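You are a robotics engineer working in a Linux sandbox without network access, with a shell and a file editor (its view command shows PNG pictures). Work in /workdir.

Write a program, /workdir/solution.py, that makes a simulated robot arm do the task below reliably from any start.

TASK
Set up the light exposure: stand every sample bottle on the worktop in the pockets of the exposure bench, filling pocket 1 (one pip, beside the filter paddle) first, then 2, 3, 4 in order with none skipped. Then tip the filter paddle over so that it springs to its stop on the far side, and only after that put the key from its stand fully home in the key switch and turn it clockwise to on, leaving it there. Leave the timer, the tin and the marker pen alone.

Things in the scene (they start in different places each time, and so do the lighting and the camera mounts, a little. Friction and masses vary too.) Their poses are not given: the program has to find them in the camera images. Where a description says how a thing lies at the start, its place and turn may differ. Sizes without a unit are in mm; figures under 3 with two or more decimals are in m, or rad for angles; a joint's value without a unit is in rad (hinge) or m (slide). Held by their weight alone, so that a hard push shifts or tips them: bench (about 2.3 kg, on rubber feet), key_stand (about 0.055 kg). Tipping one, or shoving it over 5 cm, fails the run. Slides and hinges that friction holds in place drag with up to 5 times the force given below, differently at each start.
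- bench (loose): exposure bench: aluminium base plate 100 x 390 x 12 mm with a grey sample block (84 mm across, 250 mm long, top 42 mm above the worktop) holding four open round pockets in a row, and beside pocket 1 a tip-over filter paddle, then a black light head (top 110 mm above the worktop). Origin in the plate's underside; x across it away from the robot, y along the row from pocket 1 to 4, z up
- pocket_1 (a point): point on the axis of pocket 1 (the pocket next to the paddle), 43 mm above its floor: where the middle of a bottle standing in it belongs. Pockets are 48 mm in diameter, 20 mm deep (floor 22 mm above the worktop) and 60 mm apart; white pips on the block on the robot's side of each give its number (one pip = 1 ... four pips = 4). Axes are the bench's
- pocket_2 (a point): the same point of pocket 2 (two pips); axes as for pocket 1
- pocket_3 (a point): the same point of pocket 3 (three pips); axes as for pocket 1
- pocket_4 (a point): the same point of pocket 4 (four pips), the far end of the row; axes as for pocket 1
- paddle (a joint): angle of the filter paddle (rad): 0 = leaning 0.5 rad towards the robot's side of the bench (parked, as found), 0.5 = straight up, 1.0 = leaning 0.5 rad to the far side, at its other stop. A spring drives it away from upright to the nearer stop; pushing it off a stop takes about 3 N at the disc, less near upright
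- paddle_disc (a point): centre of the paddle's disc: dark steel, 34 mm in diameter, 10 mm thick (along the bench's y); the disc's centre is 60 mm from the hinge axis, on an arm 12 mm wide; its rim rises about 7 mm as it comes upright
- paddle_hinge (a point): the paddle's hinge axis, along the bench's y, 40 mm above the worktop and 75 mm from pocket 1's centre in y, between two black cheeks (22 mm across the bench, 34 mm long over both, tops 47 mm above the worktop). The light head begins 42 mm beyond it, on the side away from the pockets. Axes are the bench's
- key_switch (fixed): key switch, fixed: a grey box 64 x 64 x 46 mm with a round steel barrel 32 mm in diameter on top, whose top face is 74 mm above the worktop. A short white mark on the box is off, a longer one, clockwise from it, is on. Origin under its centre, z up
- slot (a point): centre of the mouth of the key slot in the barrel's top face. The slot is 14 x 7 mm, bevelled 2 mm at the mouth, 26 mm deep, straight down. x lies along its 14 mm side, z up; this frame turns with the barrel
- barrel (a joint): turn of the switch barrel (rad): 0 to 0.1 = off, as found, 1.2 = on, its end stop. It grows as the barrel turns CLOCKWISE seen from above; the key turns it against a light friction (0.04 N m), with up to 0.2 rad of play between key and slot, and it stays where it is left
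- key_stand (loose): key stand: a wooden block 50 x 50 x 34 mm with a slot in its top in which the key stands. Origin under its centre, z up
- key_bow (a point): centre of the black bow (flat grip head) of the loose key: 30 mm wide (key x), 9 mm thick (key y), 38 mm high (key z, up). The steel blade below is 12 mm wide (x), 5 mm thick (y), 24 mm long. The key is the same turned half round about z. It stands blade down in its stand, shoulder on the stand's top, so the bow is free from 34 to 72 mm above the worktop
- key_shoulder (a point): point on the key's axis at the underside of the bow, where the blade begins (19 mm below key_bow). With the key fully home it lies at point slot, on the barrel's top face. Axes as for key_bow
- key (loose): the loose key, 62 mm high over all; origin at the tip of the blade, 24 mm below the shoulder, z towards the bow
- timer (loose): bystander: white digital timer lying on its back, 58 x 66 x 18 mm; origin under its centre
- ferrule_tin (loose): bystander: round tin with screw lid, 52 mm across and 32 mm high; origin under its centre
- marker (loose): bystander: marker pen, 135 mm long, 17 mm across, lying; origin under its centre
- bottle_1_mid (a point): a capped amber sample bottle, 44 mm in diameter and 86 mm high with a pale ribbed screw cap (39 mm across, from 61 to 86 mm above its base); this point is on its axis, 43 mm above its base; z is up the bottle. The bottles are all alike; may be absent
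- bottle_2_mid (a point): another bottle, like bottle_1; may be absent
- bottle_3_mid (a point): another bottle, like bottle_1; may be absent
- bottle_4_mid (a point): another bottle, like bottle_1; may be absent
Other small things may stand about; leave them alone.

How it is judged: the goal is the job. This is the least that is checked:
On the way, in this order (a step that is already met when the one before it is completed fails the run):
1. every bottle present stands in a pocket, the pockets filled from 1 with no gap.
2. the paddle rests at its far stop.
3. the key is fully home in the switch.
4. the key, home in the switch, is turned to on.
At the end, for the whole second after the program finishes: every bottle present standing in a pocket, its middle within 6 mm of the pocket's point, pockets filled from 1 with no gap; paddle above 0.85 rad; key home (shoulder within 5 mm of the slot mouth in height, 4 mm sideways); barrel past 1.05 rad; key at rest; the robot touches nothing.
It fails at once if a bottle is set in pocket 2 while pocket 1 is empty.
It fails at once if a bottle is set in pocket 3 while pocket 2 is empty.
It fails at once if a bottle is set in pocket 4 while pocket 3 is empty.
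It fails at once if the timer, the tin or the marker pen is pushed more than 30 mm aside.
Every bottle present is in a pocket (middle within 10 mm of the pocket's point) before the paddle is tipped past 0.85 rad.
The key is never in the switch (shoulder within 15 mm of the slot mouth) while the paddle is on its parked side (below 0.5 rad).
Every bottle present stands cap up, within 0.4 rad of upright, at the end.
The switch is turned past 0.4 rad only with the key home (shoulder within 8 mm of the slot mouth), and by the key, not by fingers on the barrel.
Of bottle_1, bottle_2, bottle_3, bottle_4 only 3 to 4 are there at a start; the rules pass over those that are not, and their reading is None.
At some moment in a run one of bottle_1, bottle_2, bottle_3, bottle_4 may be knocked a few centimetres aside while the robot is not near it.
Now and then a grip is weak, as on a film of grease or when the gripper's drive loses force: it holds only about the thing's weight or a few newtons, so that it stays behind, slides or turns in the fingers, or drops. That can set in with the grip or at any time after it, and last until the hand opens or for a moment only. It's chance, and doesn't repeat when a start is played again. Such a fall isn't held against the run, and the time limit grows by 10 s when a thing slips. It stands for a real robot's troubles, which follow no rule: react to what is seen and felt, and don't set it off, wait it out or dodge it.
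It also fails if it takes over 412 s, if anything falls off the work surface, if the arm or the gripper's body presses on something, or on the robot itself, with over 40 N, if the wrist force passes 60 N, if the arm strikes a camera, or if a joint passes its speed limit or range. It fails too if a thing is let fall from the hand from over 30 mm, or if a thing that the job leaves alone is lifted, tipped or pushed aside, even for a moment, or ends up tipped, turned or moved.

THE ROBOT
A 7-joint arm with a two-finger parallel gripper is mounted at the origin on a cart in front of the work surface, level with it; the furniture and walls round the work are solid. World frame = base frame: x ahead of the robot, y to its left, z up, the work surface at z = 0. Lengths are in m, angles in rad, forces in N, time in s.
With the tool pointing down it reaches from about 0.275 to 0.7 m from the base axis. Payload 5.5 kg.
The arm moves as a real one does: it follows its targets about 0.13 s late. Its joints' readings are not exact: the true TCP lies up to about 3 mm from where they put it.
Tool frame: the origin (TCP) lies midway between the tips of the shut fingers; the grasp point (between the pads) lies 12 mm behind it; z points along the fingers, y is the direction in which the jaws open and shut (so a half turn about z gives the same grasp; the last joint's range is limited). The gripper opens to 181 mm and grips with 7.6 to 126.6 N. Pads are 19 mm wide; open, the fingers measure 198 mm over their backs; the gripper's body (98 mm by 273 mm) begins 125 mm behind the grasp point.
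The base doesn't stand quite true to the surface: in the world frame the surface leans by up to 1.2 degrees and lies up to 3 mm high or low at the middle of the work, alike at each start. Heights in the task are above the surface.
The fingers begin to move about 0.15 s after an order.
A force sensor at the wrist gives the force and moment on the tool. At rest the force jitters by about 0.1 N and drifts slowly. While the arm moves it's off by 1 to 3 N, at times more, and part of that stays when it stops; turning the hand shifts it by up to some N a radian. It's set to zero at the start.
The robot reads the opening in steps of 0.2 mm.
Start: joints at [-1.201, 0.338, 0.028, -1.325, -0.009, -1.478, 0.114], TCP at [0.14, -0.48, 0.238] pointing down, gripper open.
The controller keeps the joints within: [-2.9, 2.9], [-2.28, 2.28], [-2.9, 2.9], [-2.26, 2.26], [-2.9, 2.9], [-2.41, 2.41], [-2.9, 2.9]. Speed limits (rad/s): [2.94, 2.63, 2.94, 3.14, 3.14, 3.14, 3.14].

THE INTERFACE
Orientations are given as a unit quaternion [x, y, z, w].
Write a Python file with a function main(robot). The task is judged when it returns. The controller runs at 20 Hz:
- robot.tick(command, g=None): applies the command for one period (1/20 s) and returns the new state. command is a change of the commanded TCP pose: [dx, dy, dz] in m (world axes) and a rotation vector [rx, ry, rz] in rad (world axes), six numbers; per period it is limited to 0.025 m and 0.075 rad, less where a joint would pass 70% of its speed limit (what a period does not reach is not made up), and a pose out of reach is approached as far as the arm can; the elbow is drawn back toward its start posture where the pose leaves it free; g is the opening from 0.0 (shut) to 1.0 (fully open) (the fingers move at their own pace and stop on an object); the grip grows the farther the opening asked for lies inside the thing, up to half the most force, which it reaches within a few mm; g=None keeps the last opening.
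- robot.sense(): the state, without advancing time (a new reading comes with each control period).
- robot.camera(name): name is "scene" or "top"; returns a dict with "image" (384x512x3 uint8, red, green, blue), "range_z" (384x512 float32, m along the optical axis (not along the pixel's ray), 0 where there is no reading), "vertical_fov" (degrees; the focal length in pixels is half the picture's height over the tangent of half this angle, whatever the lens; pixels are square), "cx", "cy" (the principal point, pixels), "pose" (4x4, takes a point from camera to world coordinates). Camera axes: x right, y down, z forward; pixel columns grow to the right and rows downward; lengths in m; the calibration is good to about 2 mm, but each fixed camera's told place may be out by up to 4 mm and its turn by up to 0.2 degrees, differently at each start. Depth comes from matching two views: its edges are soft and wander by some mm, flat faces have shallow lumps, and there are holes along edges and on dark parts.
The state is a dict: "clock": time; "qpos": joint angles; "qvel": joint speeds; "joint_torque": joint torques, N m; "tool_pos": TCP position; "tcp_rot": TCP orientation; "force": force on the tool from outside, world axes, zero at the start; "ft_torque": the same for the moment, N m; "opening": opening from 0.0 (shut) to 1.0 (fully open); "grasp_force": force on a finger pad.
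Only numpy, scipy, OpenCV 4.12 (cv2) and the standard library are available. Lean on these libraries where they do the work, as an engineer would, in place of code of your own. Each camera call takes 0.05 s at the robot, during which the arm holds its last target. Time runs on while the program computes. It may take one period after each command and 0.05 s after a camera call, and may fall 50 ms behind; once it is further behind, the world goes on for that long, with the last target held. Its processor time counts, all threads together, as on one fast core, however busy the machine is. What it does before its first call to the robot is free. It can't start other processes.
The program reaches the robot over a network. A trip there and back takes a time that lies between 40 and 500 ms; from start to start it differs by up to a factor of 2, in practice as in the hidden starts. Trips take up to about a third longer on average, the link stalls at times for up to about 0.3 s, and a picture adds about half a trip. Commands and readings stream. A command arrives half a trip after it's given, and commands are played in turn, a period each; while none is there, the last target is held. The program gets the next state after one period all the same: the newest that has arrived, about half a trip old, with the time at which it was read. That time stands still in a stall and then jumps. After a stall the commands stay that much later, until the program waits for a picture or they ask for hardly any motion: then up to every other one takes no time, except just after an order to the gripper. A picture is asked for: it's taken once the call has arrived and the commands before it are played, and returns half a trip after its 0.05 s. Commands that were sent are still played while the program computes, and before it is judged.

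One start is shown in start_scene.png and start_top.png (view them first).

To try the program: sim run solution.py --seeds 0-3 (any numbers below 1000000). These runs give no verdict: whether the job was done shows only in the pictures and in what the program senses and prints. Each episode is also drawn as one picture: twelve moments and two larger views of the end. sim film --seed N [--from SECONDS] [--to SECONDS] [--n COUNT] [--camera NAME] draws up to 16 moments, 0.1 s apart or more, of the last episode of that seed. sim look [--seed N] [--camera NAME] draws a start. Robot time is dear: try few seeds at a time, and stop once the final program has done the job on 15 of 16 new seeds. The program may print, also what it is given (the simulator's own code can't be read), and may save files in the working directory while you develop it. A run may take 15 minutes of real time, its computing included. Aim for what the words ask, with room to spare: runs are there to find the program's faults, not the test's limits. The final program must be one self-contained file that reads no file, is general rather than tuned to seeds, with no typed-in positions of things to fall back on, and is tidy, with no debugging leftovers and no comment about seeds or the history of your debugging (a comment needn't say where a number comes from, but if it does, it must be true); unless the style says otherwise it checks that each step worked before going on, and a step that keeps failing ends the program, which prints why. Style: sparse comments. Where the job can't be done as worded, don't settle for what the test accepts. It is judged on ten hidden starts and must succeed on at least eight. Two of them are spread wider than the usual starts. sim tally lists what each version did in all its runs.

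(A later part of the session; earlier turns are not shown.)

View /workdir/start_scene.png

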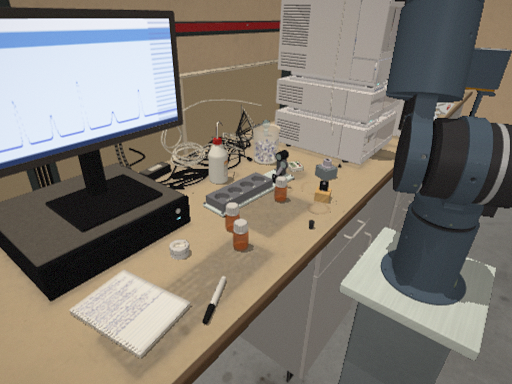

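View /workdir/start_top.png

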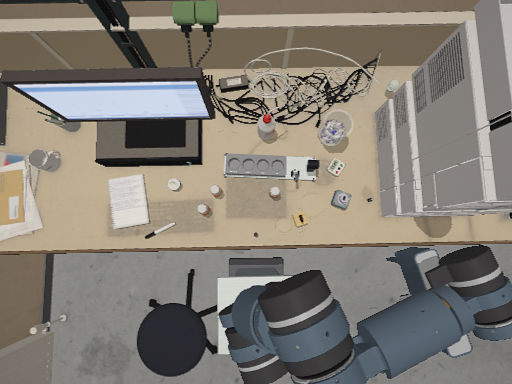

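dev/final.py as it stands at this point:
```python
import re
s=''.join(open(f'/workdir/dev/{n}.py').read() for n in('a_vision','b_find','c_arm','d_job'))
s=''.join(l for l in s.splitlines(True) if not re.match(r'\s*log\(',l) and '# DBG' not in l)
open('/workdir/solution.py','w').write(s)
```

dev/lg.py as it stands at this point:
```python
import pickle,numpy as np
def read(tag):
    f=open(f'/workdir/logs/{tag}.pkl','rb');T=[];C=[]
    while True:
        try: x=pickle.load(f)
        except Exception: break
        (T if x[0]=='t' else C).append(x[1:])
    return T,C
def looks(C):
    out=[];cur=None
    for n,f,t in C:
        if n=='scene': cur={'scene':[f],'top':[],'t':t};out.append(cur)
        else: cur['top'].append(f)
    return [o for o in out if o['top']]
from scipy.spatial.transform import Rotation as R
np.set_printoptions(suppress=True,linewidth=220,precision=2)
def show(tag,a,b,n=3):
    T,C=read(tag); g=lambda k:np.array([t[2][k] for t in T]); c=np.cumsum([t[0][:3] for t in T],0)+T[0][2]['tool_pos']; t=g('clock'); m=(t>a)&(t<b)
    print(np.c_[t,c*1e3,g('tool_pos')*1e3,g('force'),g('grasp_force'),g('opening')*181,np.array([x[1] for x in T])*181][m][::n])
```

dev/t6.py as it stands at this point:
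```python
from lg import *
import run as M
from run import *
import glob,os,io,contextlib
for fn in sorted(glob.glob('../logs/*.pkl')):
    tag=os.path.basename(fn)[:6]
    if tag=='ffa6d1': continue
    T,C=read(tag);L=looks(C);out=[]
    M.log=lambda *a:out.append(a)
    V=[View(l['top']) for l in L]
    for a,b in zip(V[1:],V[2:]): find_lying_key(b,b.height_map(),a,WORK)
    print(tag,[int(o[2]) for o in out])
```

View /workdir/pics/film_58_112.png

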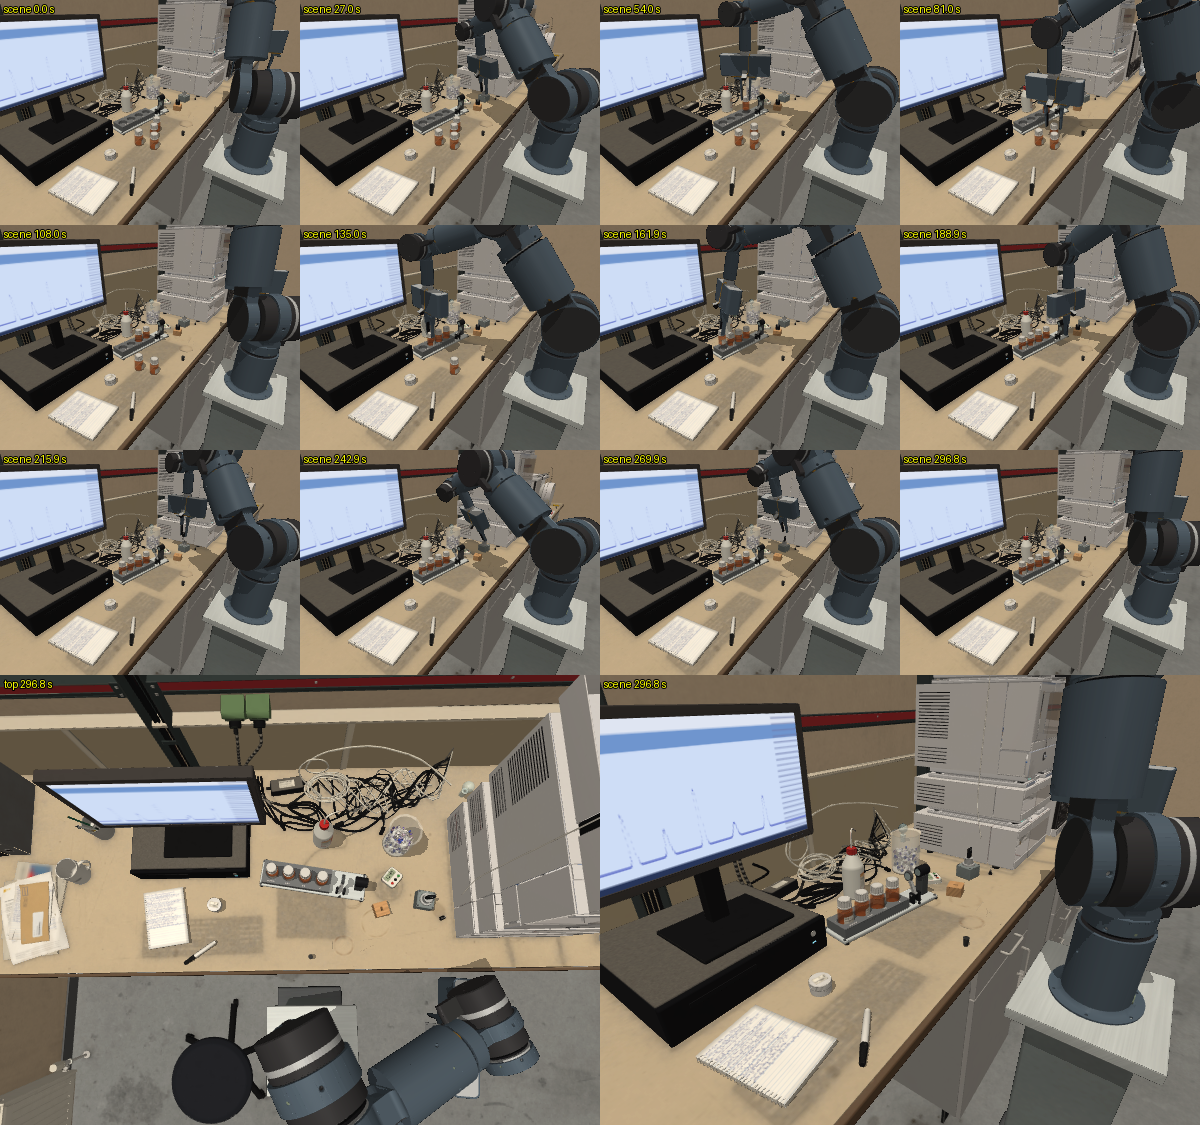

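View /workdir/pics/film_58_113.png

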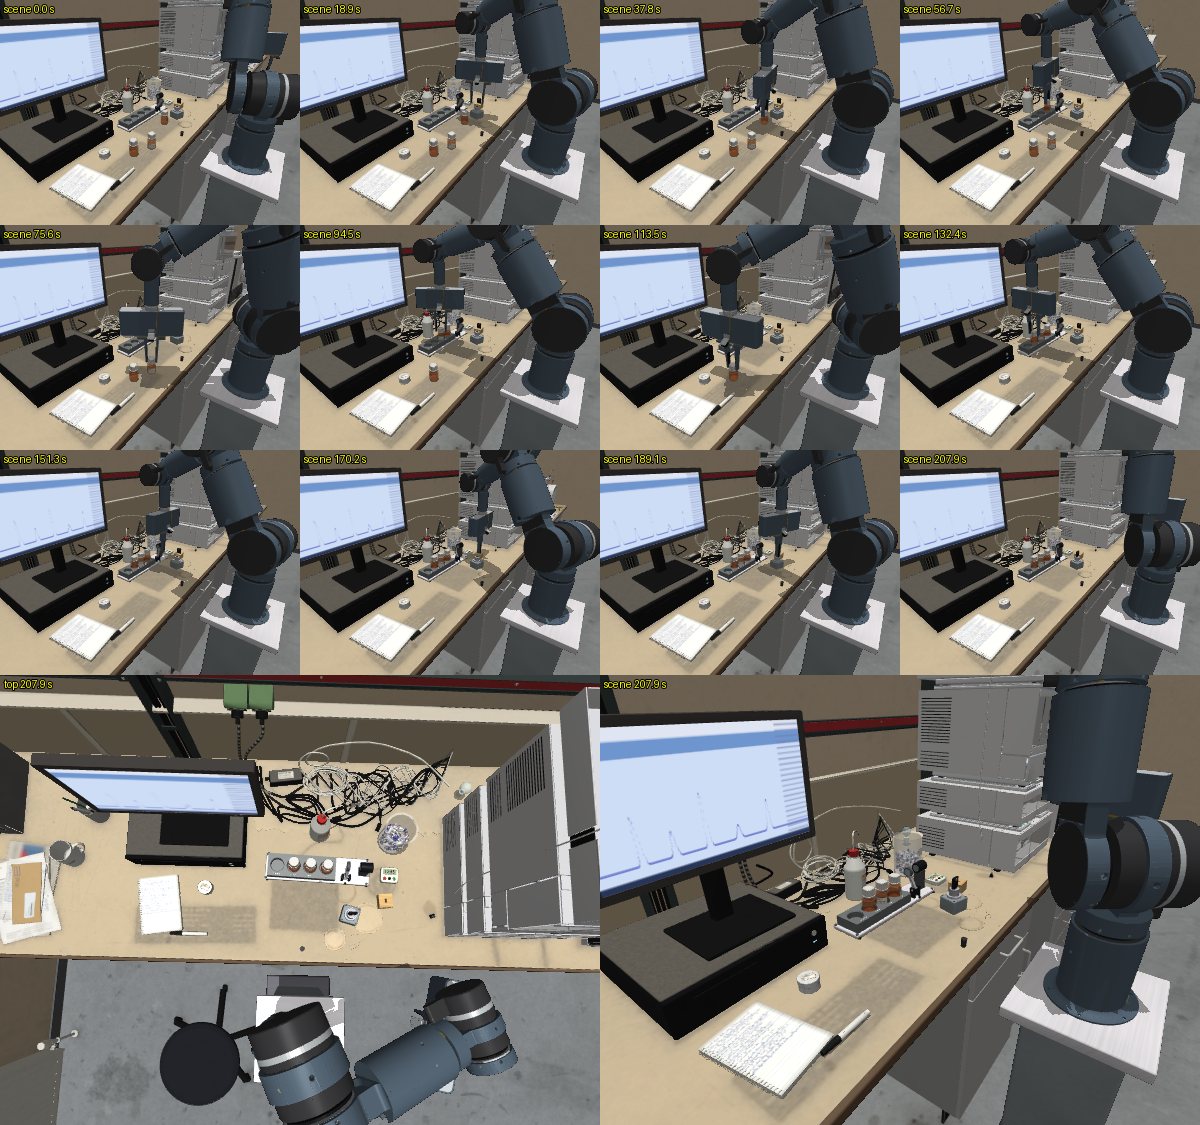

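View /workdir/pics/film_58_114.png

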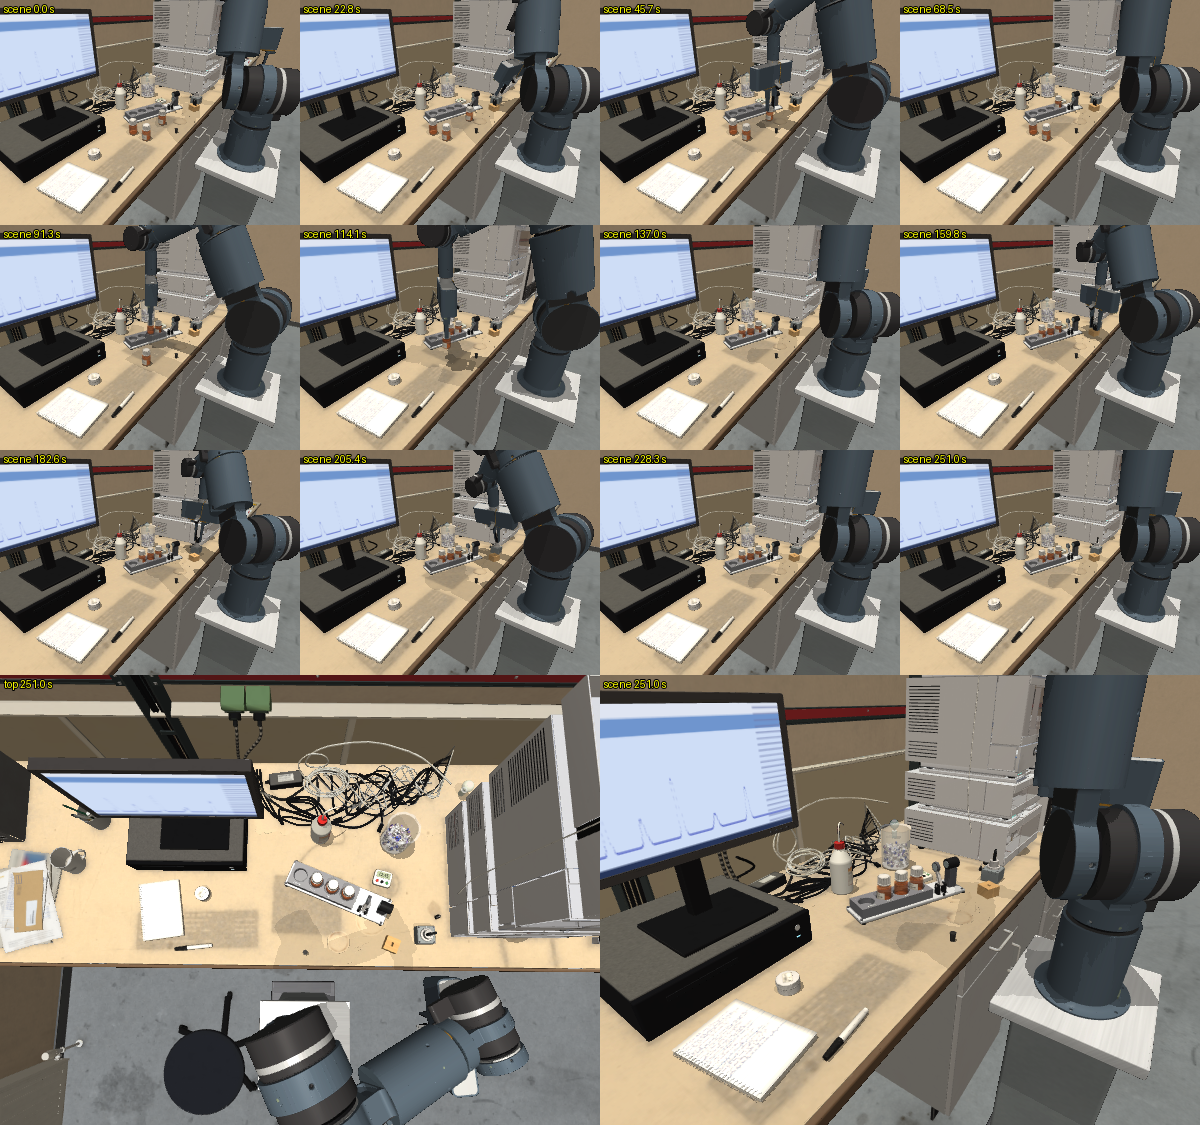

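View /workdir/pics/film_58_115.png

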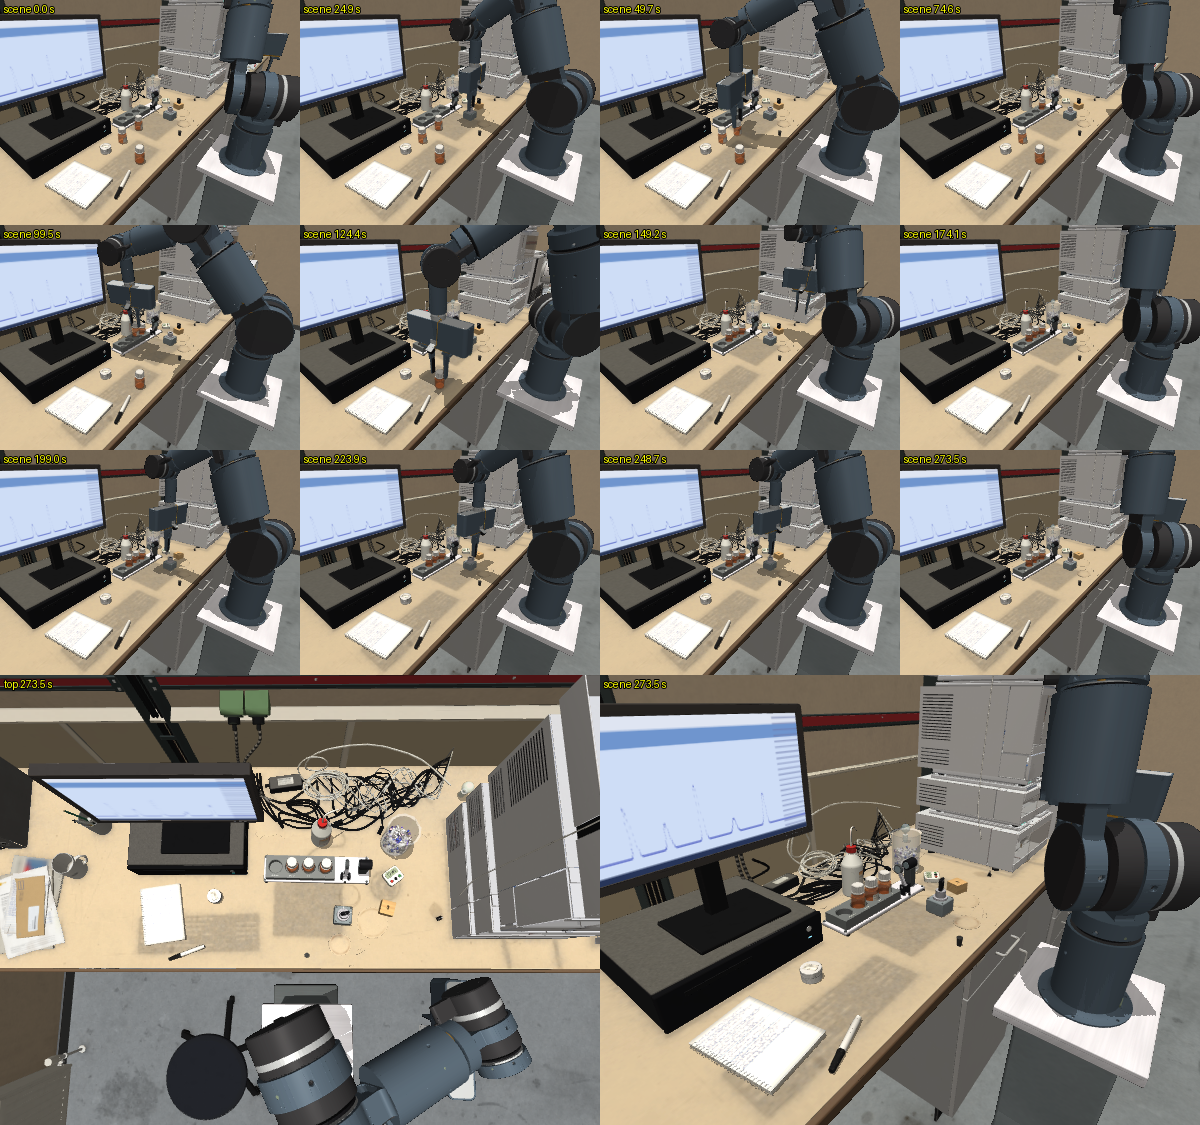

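```bash
cd /workdir && for s in 111:291 112:296.7 114:250.9; do sim film --seed ${s%:*} --from ${s#*:} --to ${s#*:} --n 1 --camera top; done; sim tally | tail -25; python3 - <<'E'
import cv2,glob,os
for f in sorted(glob.glob('pics/part_*_11[124].png'),key=os.path.getmtime): print(f,cv2.imread(f).shape)
E
```

```bash
cd /workdir && cp solution.py /tmp/tested.py && python3 dev/final.py && cmp solution.py /tmp/tested.py && echo same; wc -l solution.py; grep -n "#" solution.py; grep -n "print(\|open(\|^import\|^from" solution.py; python3 -m pyflakes solution.py 2>&1 | head
```

```text
picture: /workdir/pics/part_3_111.png
picture: /workdir/pics/part_4_112.png
picture: /workdir/pics/part_5_114.png
versions 1-7: 17 runs
version 8, dev/run.py: 4 runs, on seeds 1,14,18,20; peak wrist force 36 N, highest fall 0 mm, largest shift of a thing to be left alone 46 mm
version 9, dev/run.py: 1 runs, on seeds 10; peak wrist force 25 N, highest fall 5 mm, largest shift of a thing to be left alone 2 mm
version 10, dev/run.py: 3 runs, on seeds 10,14,18; peak wrist force 32 N, highest fall 1 mm, largest shift of a thing to be left alone 1 mm
version 11, dev/run.py: 4 runs, on seeds 2-5; peak wrist force 40 N, highest fall 0 mm, largest shift of a thing to be left alone 2 mm
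version 12, dev/run.py: 2 runs, on seeds 7,10; peak wrist force 31 N, highest fall 10 mm, largest shift of a thing to be left alone 2 mm
version 13, dev/run.py: 2 runs, on seeds 7,10; peak wrist force 27 N, highest fall 5 mm, largest shift of a thing to be left alone 1 mm
version 14, dev/run.py: 2 runs, on seeds 10,25; peak wrist force 17 N, highest fall 20 mm, largest shift of a thing to be left alone 2 mm
version 15, dev/run.py: 2 runs, on seeds 10,25; peak wrist force 33 N, highest fall 20 mm, largest shift of a thing to be left alone 2 mm
version 16, dev/run.py: 3 runs, on seeds 5,18,24; peak wrist force 38 N, highest fall 0 mm, largest shift of a thing to be left alone 1 mm
version 17, dev/run.py: 1 runs, on seeds 24; peak wrist force 31 N, highest fall 0 mm, largest shift of a thing to be left alone 0 mm
version 18, dev/run.py: 1 runs, on seeds 24; peak wrist force 31 N, highest fall 0 mm, largest shift of a thing to be left alone 1 mm
version 19, solution.py as it stands: 16 runs, on seeds 100-115; peak wrist force 42 N, highest fall 2 mm, largest shift of a thing to be left alone 2 mm
pics/part_3_111.png (450, 1200, 3)
pics/part_4_112.png (450, 1200, 3)
pics/part_5_114.png (450, 1200, 3)
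```

```text
same
1274 solution.py
15:MIDDLE = np.array([0.45, 0.0, 0.0])  # of the arm's reach, where the worktop is taken to be at z = 0
18:POCKET_Y = (-0.09, -0.03, 0.03, 0.09)  # from the centre of the sample block
63:# ---------------------------------------------------------------- pictures
82:        self.depth *= self.eye[2] / (self.eye[2] - height)  # the depth scale is off; the worktop is z = 0
162:# Models for the fine fit are lists of flat faces, far ones first; each face gets a colour of its own.
282:# ---------------------------------------------------------------- finding things
435:# ---------------------------------------------------------------- clearance
437:# A hand pose is (x, y, z, yaw, lean): the TCP, the heading of the tool's x axis, and how far the hand
438:# leans towards that heading, turning about the line of the jaws.
507:        heights[heights > 0.145] += 0.06  # thin tops do not show in the depth picture
552:# ---------------------------------------------------------------- the arm
555:SENSOR_BACK = 0.276  # from the TCP to the force sensor
556:GRIP_RATE = 28000.0  # N of grip for each m that the opening asked for lies inside the thing
557:LIGHT_GRIP = 14.0  # a thing held so slides in the fingers well before the wrist's force limit
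726:# ---------------------------------------------------------------- the job
729:CAP_GRIP = 0.069  # height of the fingertips above the bottle's base
730:BOW_GRIP = 0.012  # and above the key's shoulder
731:KEY_TURN = 1.2 + 0.2  # the barrel's travel and the key's play
732:SLOT_OFF = 0.05  # the barrel's likely turn as found
733:BOW_SIDES = (0.009, 0.03)  # between the jaws when gripped by its faces, by its edges
734:# (x from the hinge, z) of the fingertips, which climb with the disc's rim so that friction cannot lock the paddle.
735:# The second stroke starts above the switch's height.
809:    # ---- looking
846:    # ---- moving
880:    # ---- calibration
911:    # ---- bottles
998:            if touch < rim - 0.005:  # it has slid down in the fingers and stands on the floor
1047:    # ---- paddle
1070:    # ---- key
1137:            tips = placed(bow, (-0.01 * lean, 0.0, 0.0095 * np.sin(lean)))  # a pad's corner is on the worktop
1180:                    if arm.pose[2] > place[2] + 0.004:  # stuck, or low in the fingers: let it drop home
5:from functools import partial
7:import cv2
8:import numpy as np
9:from scipy import ndimage, optimize
10:from scipy.spatial.transform import Rotation
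805:                print(f"{what}, try {attempt}: {setback}")
1272:        print(f"Stopped: {failure}")
1274:        print("Done: bottles in, paddle over, key on.")
```

```bash
cd /workdir && ls -lt --time-style=full-iso pics | grep -E '_(1|14|18|20)\.png' | head -20; ls -lt --time-style=full-iso logs | head -40; sim tally --help 2>&1 | head; cd dev; python3 - <<'E'
from lg import *
import glob,os,cv2
rows=[]
for f in sorted(glob.glob('../logs/*.pkl'),key=os.path.getmtime):
    tag=os.path.basename(f)[:-4]
    T,C=read(tag); L=looks(C)
    if len(L)<2: print(tag,'few'); continue
    a,b=(np.mean([x['image'] for x in l['top']],0).astype(np.uint8)[130:260,90:400] for l in (L[0],L[-1]))
    d=np.clip(abs(a.astype(int)-b)*2,0,255).astype(np.uint8)
    r=np.hstack([a,b,d]).copy(); cv2.putText(r,f"{tag} {L[-1]['t']:.0f}",(2,12),0,0.45,(255,0,0),1); rows.append(r)
    print(tag,len(L),round(L[-1]['t']))
cv2.imwrite('m.png',np.vstack(rows)[...,::-1])
E
```

```bash
cd /workdir && python3 - <<'E'
import cv2,numpy as np
out=[]
for f,(x,y) in (('film_54_111',(427,900)),('film_58_112',(425,899)),('film_58_114',(426,934)),('film_58_113',(351,914))):
    im=cv2.imread(f'pics/{f}.png'); out.append(cv2.resize(im[y-22:y+22,x-22:x+22],None,fx=7,fy=7,interpolation=cv2.INTER_CUBIC))
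cv2.imwrite('dev/m2.png',np.hstack(out))
E
```

```text
-rw-r--r-- 1 agent agent 909199 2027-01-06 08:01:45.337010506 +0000 film_40_18.png
-rw-r--r-- 1 agent agent 907500 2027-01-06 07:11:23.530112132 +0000 film_25_18.png
-rw-r--r-- 1 agent agent 905153 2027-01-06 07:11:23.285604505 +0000 film_25_14.png
-rw-r--r-- 1 agent agent 460214 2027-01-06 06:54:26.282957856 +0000 part_0_14.png
-rw-r--r-- 1 agent agent 850579 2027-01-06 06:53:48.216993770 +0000 film_21_20.png
-rw-r--r-- 1 agent agent 887262 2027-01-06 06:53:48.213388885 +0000 film_21_18.png
-rw-r--r-- 1 agent agent 906400 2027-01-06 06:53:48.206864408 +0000 film_21_14.png
-rw-r--r-- 1 agent agent 883331 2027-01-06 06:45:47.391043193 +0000 film_18_1.png
-rw-r--r-- 1 agent agent 858678 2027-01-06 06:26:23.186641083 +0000 film_15_1.png
-rw-r--r-- 1 agent agent 267347 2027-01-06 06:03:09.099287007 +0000 look_1.png
total 498788
-rw-r--r-- 1 agent agent 38902233 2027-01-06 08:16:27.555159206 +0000 c6904e.pkl
-rw-r--r-- 1 agent agent 50286470 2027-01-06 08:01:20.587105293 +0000 568a7d.pkl
-rw-r--r-- 1 agent agent 33484341 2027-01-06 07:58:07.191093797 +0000 2208d7.pkl
-rw-r--r-- 1 agent agent 20158612 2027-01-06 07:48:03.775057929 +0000 b9e98a.pkl
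-rw-r--r-- 1 agent agent 20071777 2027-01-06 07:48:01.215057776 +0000 68a019.pkl
-rw-r--r-- 1 agent agent 52567855 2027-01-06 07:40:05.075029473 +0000 b503c7.pkl
-rw-r--r-- 1 agent agent 45138028 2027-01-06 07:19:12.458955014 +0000 dafe7e.pkl
-rw-r--r-- 1 agent agent 39463766 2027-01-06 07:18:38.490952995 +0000 a74b63.pkl
-rw-r--r-- 1 agent agent 33362772 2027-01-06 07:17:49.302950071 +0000 fa0747.pkl
-rw-r--r-- 1 agent agent 40356926 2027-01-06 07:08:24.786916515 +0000 9624ba.pkl
-rw-r--r-- 1 agent agent 40007932 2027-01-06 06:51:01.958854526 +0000 da0cc0.pkl
-rw-r--r-- 1 agent agent 33403295 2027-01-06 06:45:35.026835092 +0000 310d2d.pkl
-rw-r--r-- 1 agent agent 56066432 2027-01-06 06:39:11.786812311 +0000 322147.pkl
-rw-r--r-- 1 agent agent  7435770 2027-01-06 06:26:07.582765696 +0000 ffa6d1.pkl
usage: sim tally [-h] [program]

positional arguments:
  program

options:
  -h, --help  show this help message and exit
Traceback (most recent call last):
  File "<stdin>", line 6, in <module>
  File "/workdir/dev/lg.py", line 13, in looks
    else: cur['top'].append(f)
          ~~~^^^^^^^
TypeError: 'NoneType' object is not subscriptable
```

```bash
cd /workdir/dev; python3 - <<'E'
from lg import *
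import glob,os,cv2
rows=[]
for tag in ('310d2d','da0cc0','9624ba','568a7d'):
    T,C=read(tag); tops=[c for c in C if c[0]=='top']
    a,b=(c[1]['image'][130:260,90:400] for c in (tops[0],tops[-1]))
    d=np.clip(abs(a.astype(int)-b)*2,0,255).astype(np.uint8)
    r=np.hstack([a,b,d]).copy(); cv2.putText(r,f"{tag} {tops[-1][2]:.0f}",(2,12),0,0.45,(255,0,0),1); rows.append(r)
cv2.imwrite('m.png',cv2.resize(np.vstack(rows)[...,::-1],None,fx=1.7,fy=1.7,interpolation=cv2.INTER_CUBIC))
E
```

View /workdir/dev/m.png

View /workdir/dev/m2.png

View /workdir/pics/film_21_18.png

View /workdir/pics/film_21_14.png

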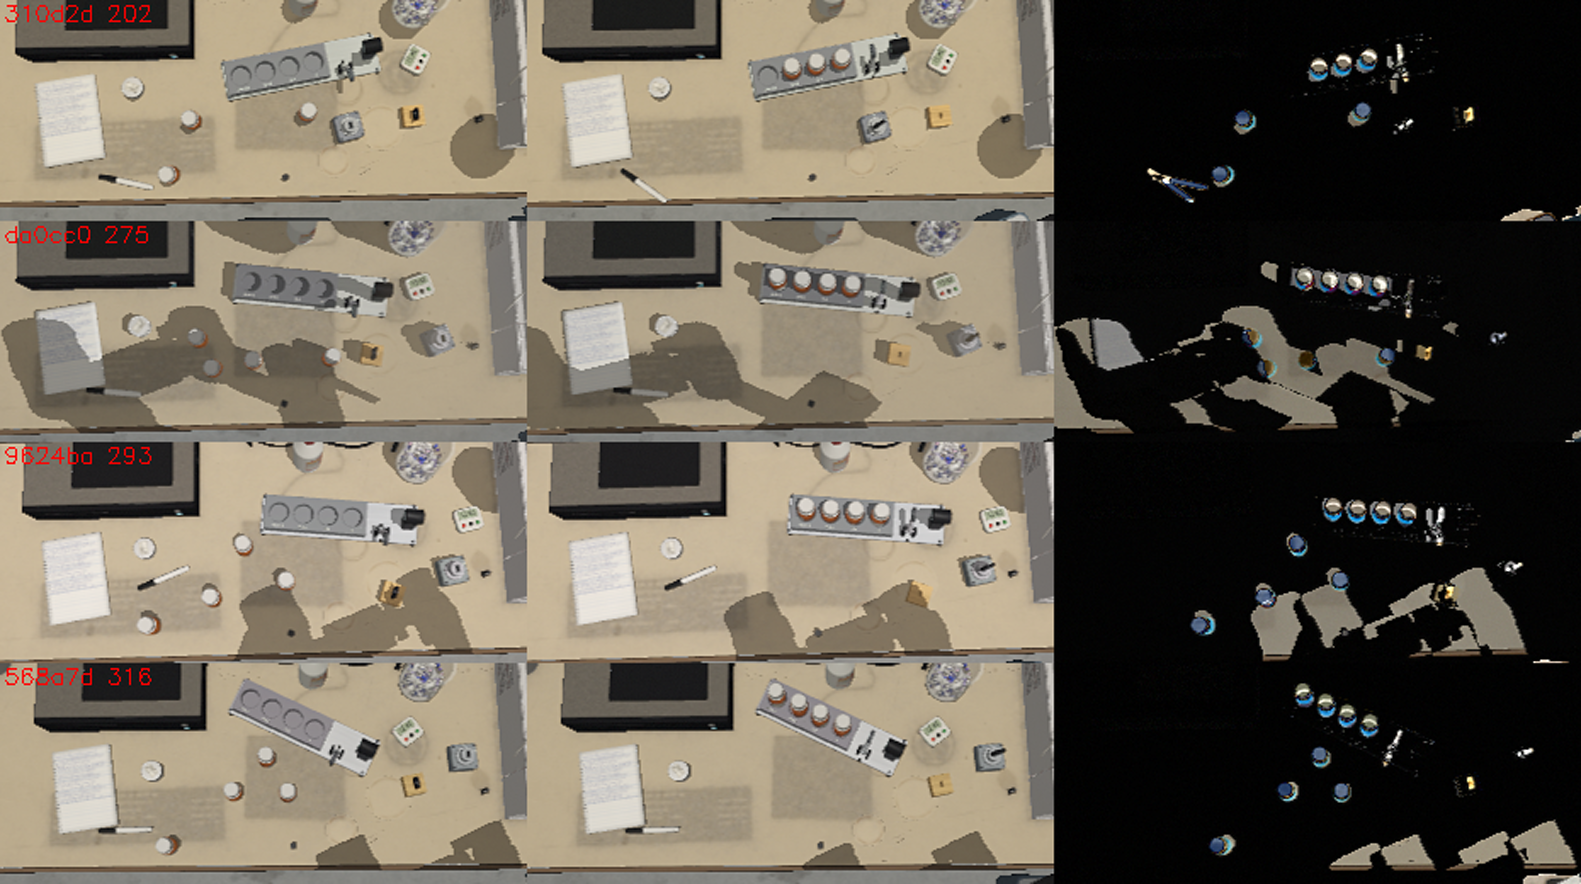

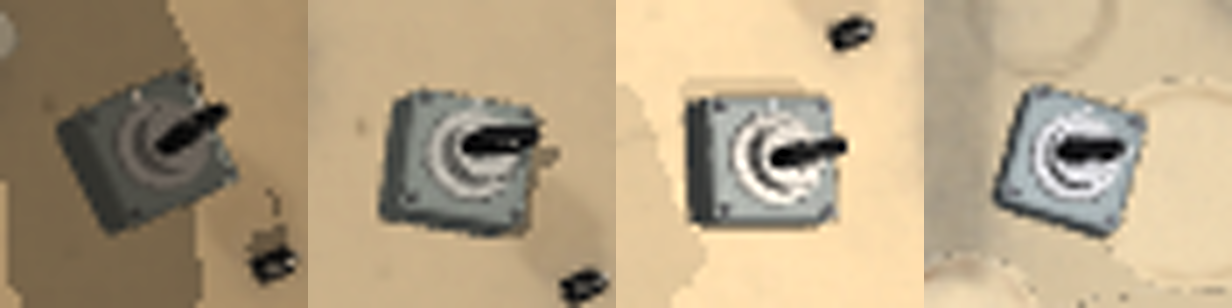

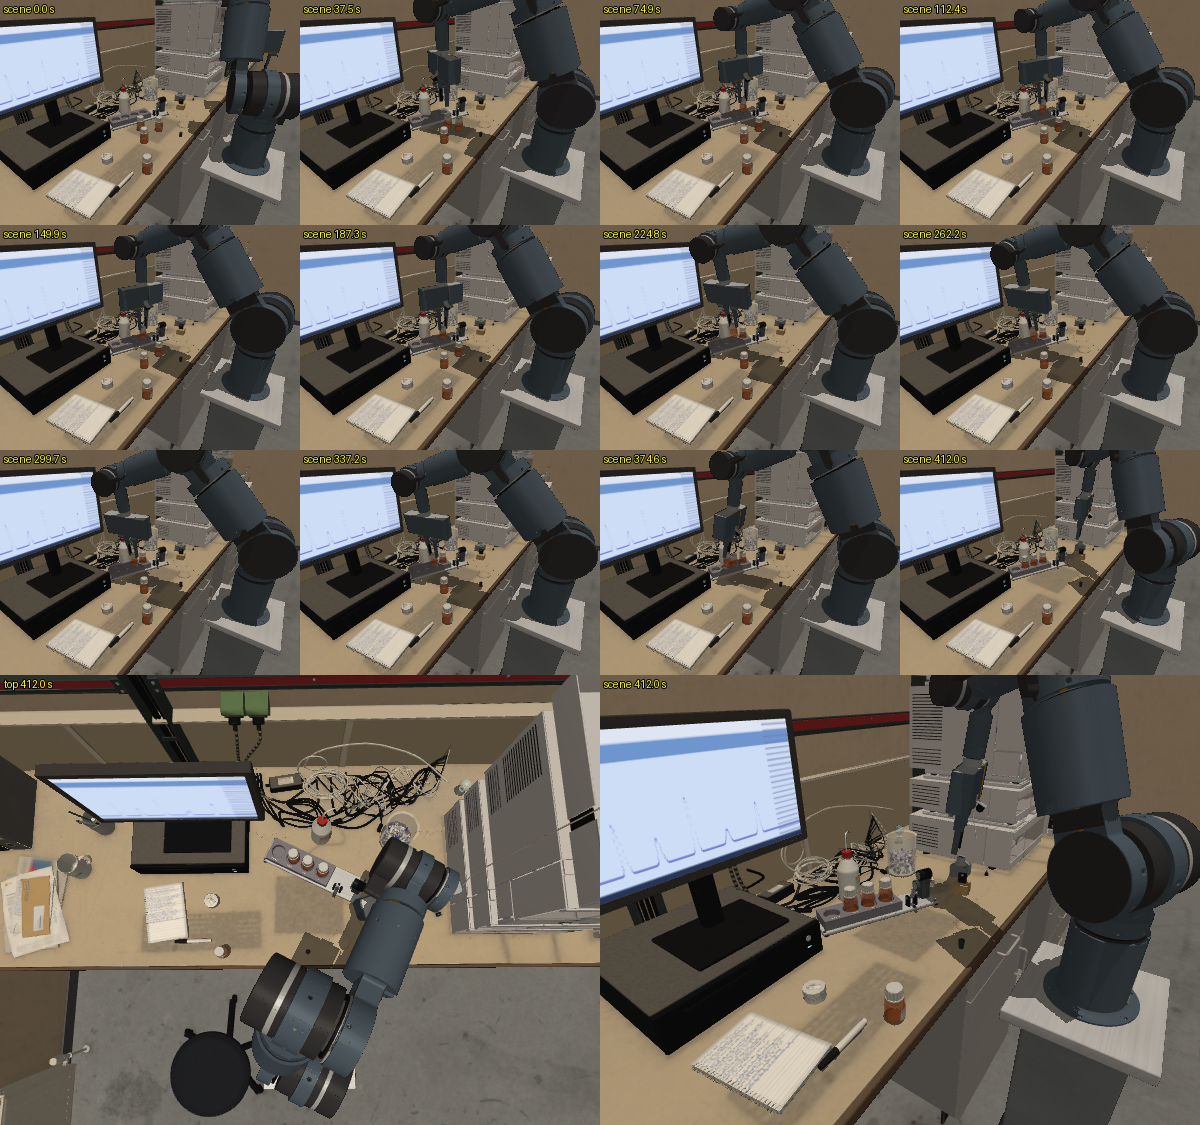

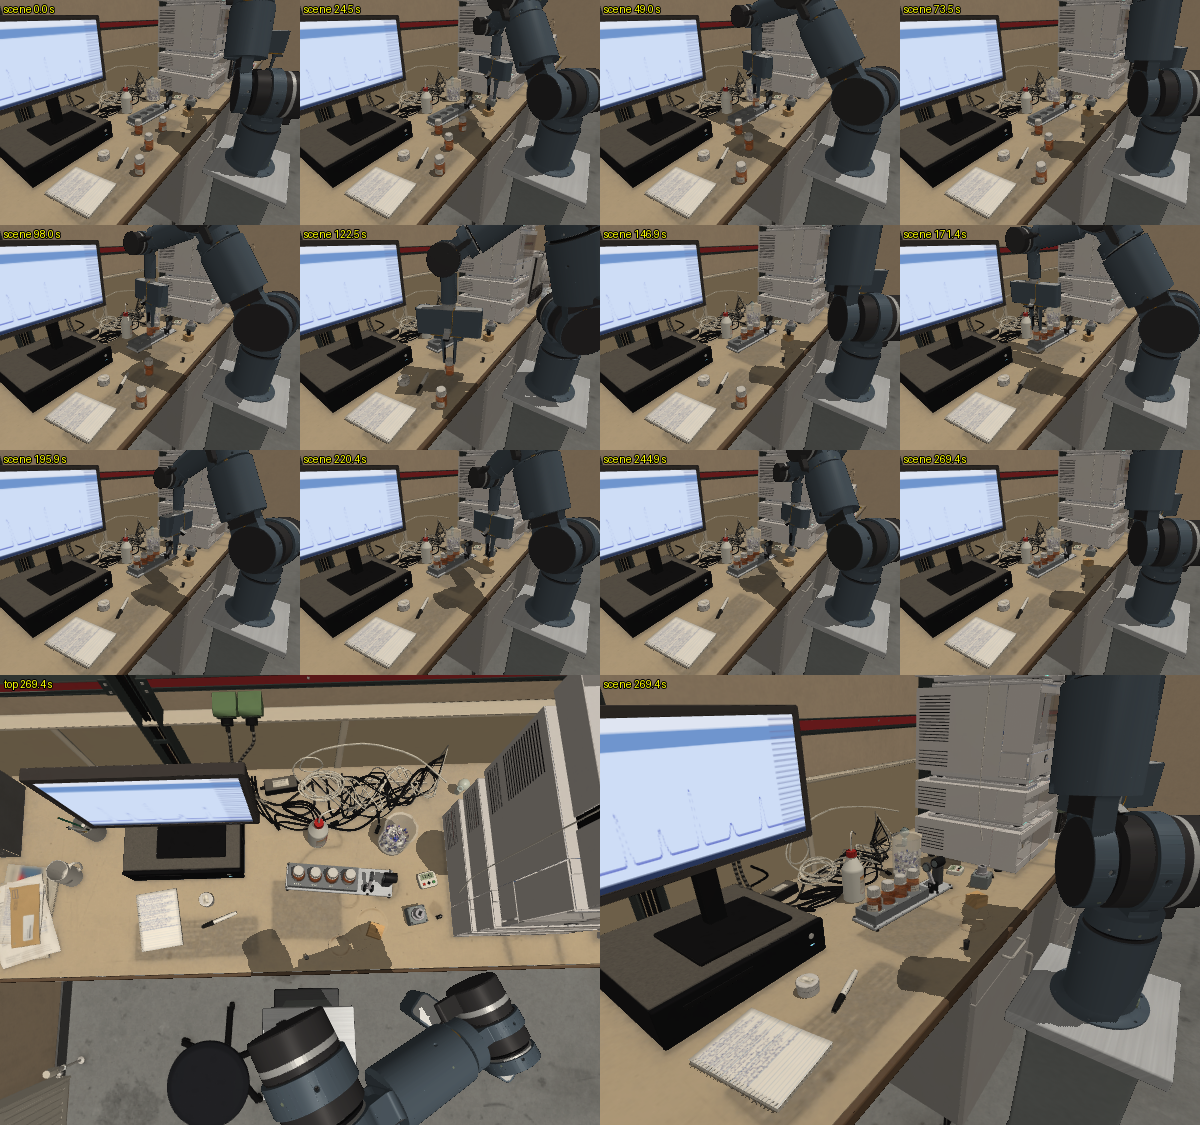

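```bash
cd /workdir/dev; python3 - <<'E'
from lg import *
import cv2
T,C=read('310d2d'); t=np.array([x[2]['clock'] for x in T]); P=np.array([x[2]['tool_pos'] for x in T])
tiles=[];last=-9
for n,f,c in C:
    if n=='top' and c-last>3:
        last=c; im=cv2.resize(f['image'][205:265,130:230],None,fx=3.5,fy=3.5,interpolation=cv2.INTER_CUBIC).copy()
        cv2.putText(im,f"{c:.0f}s",(2,16),0,0.6,(255,0,0),2); tiles.append(im); print(round(c,1), 'max TCP y so far', P[t<=c][:,1].max().round(3) if (t<=c).any() else None)
while len(tiles)%4: tiles.append(tiles[0]*0)
cv2.imwrite('m.png',np.vstack([np.hstack(tiles[i:i+4]) for i in range(0,len(tiles),4)])[...,::-1])
E
cd ..; sim film --seed 1 --from 0 --to 45 --n 16
```

View /workdir/dev/m.png

```text
0.8 max TCP y so far None
60.2 max TCP y so far -0.055
95.1 max TCP y so far 0.231
133.5 max TCP y so far 0.331
155.3 max TCP y so far 0.331
201.9 max TCP y so far 0.331
picture: /workdir/pics/part_6_1.png
```

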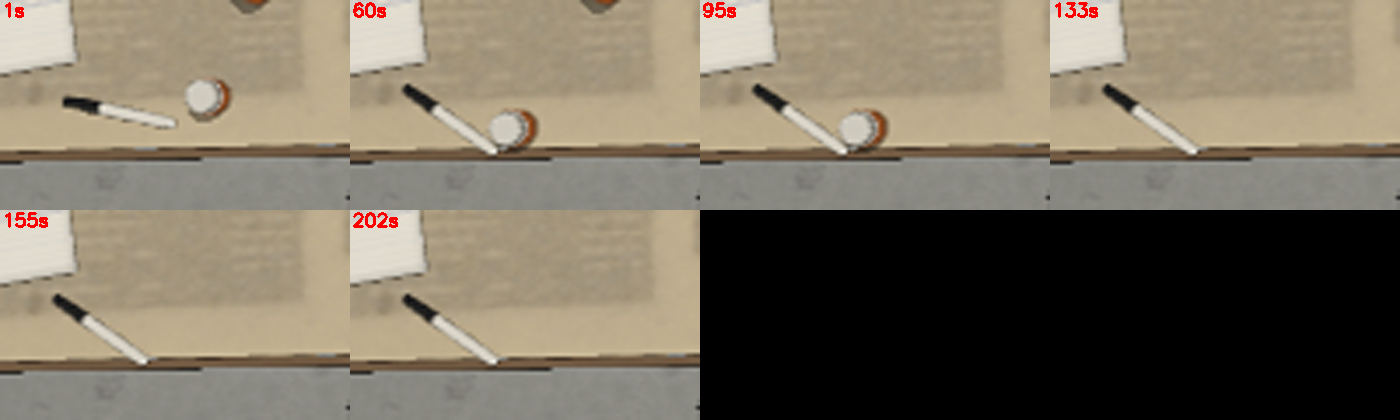

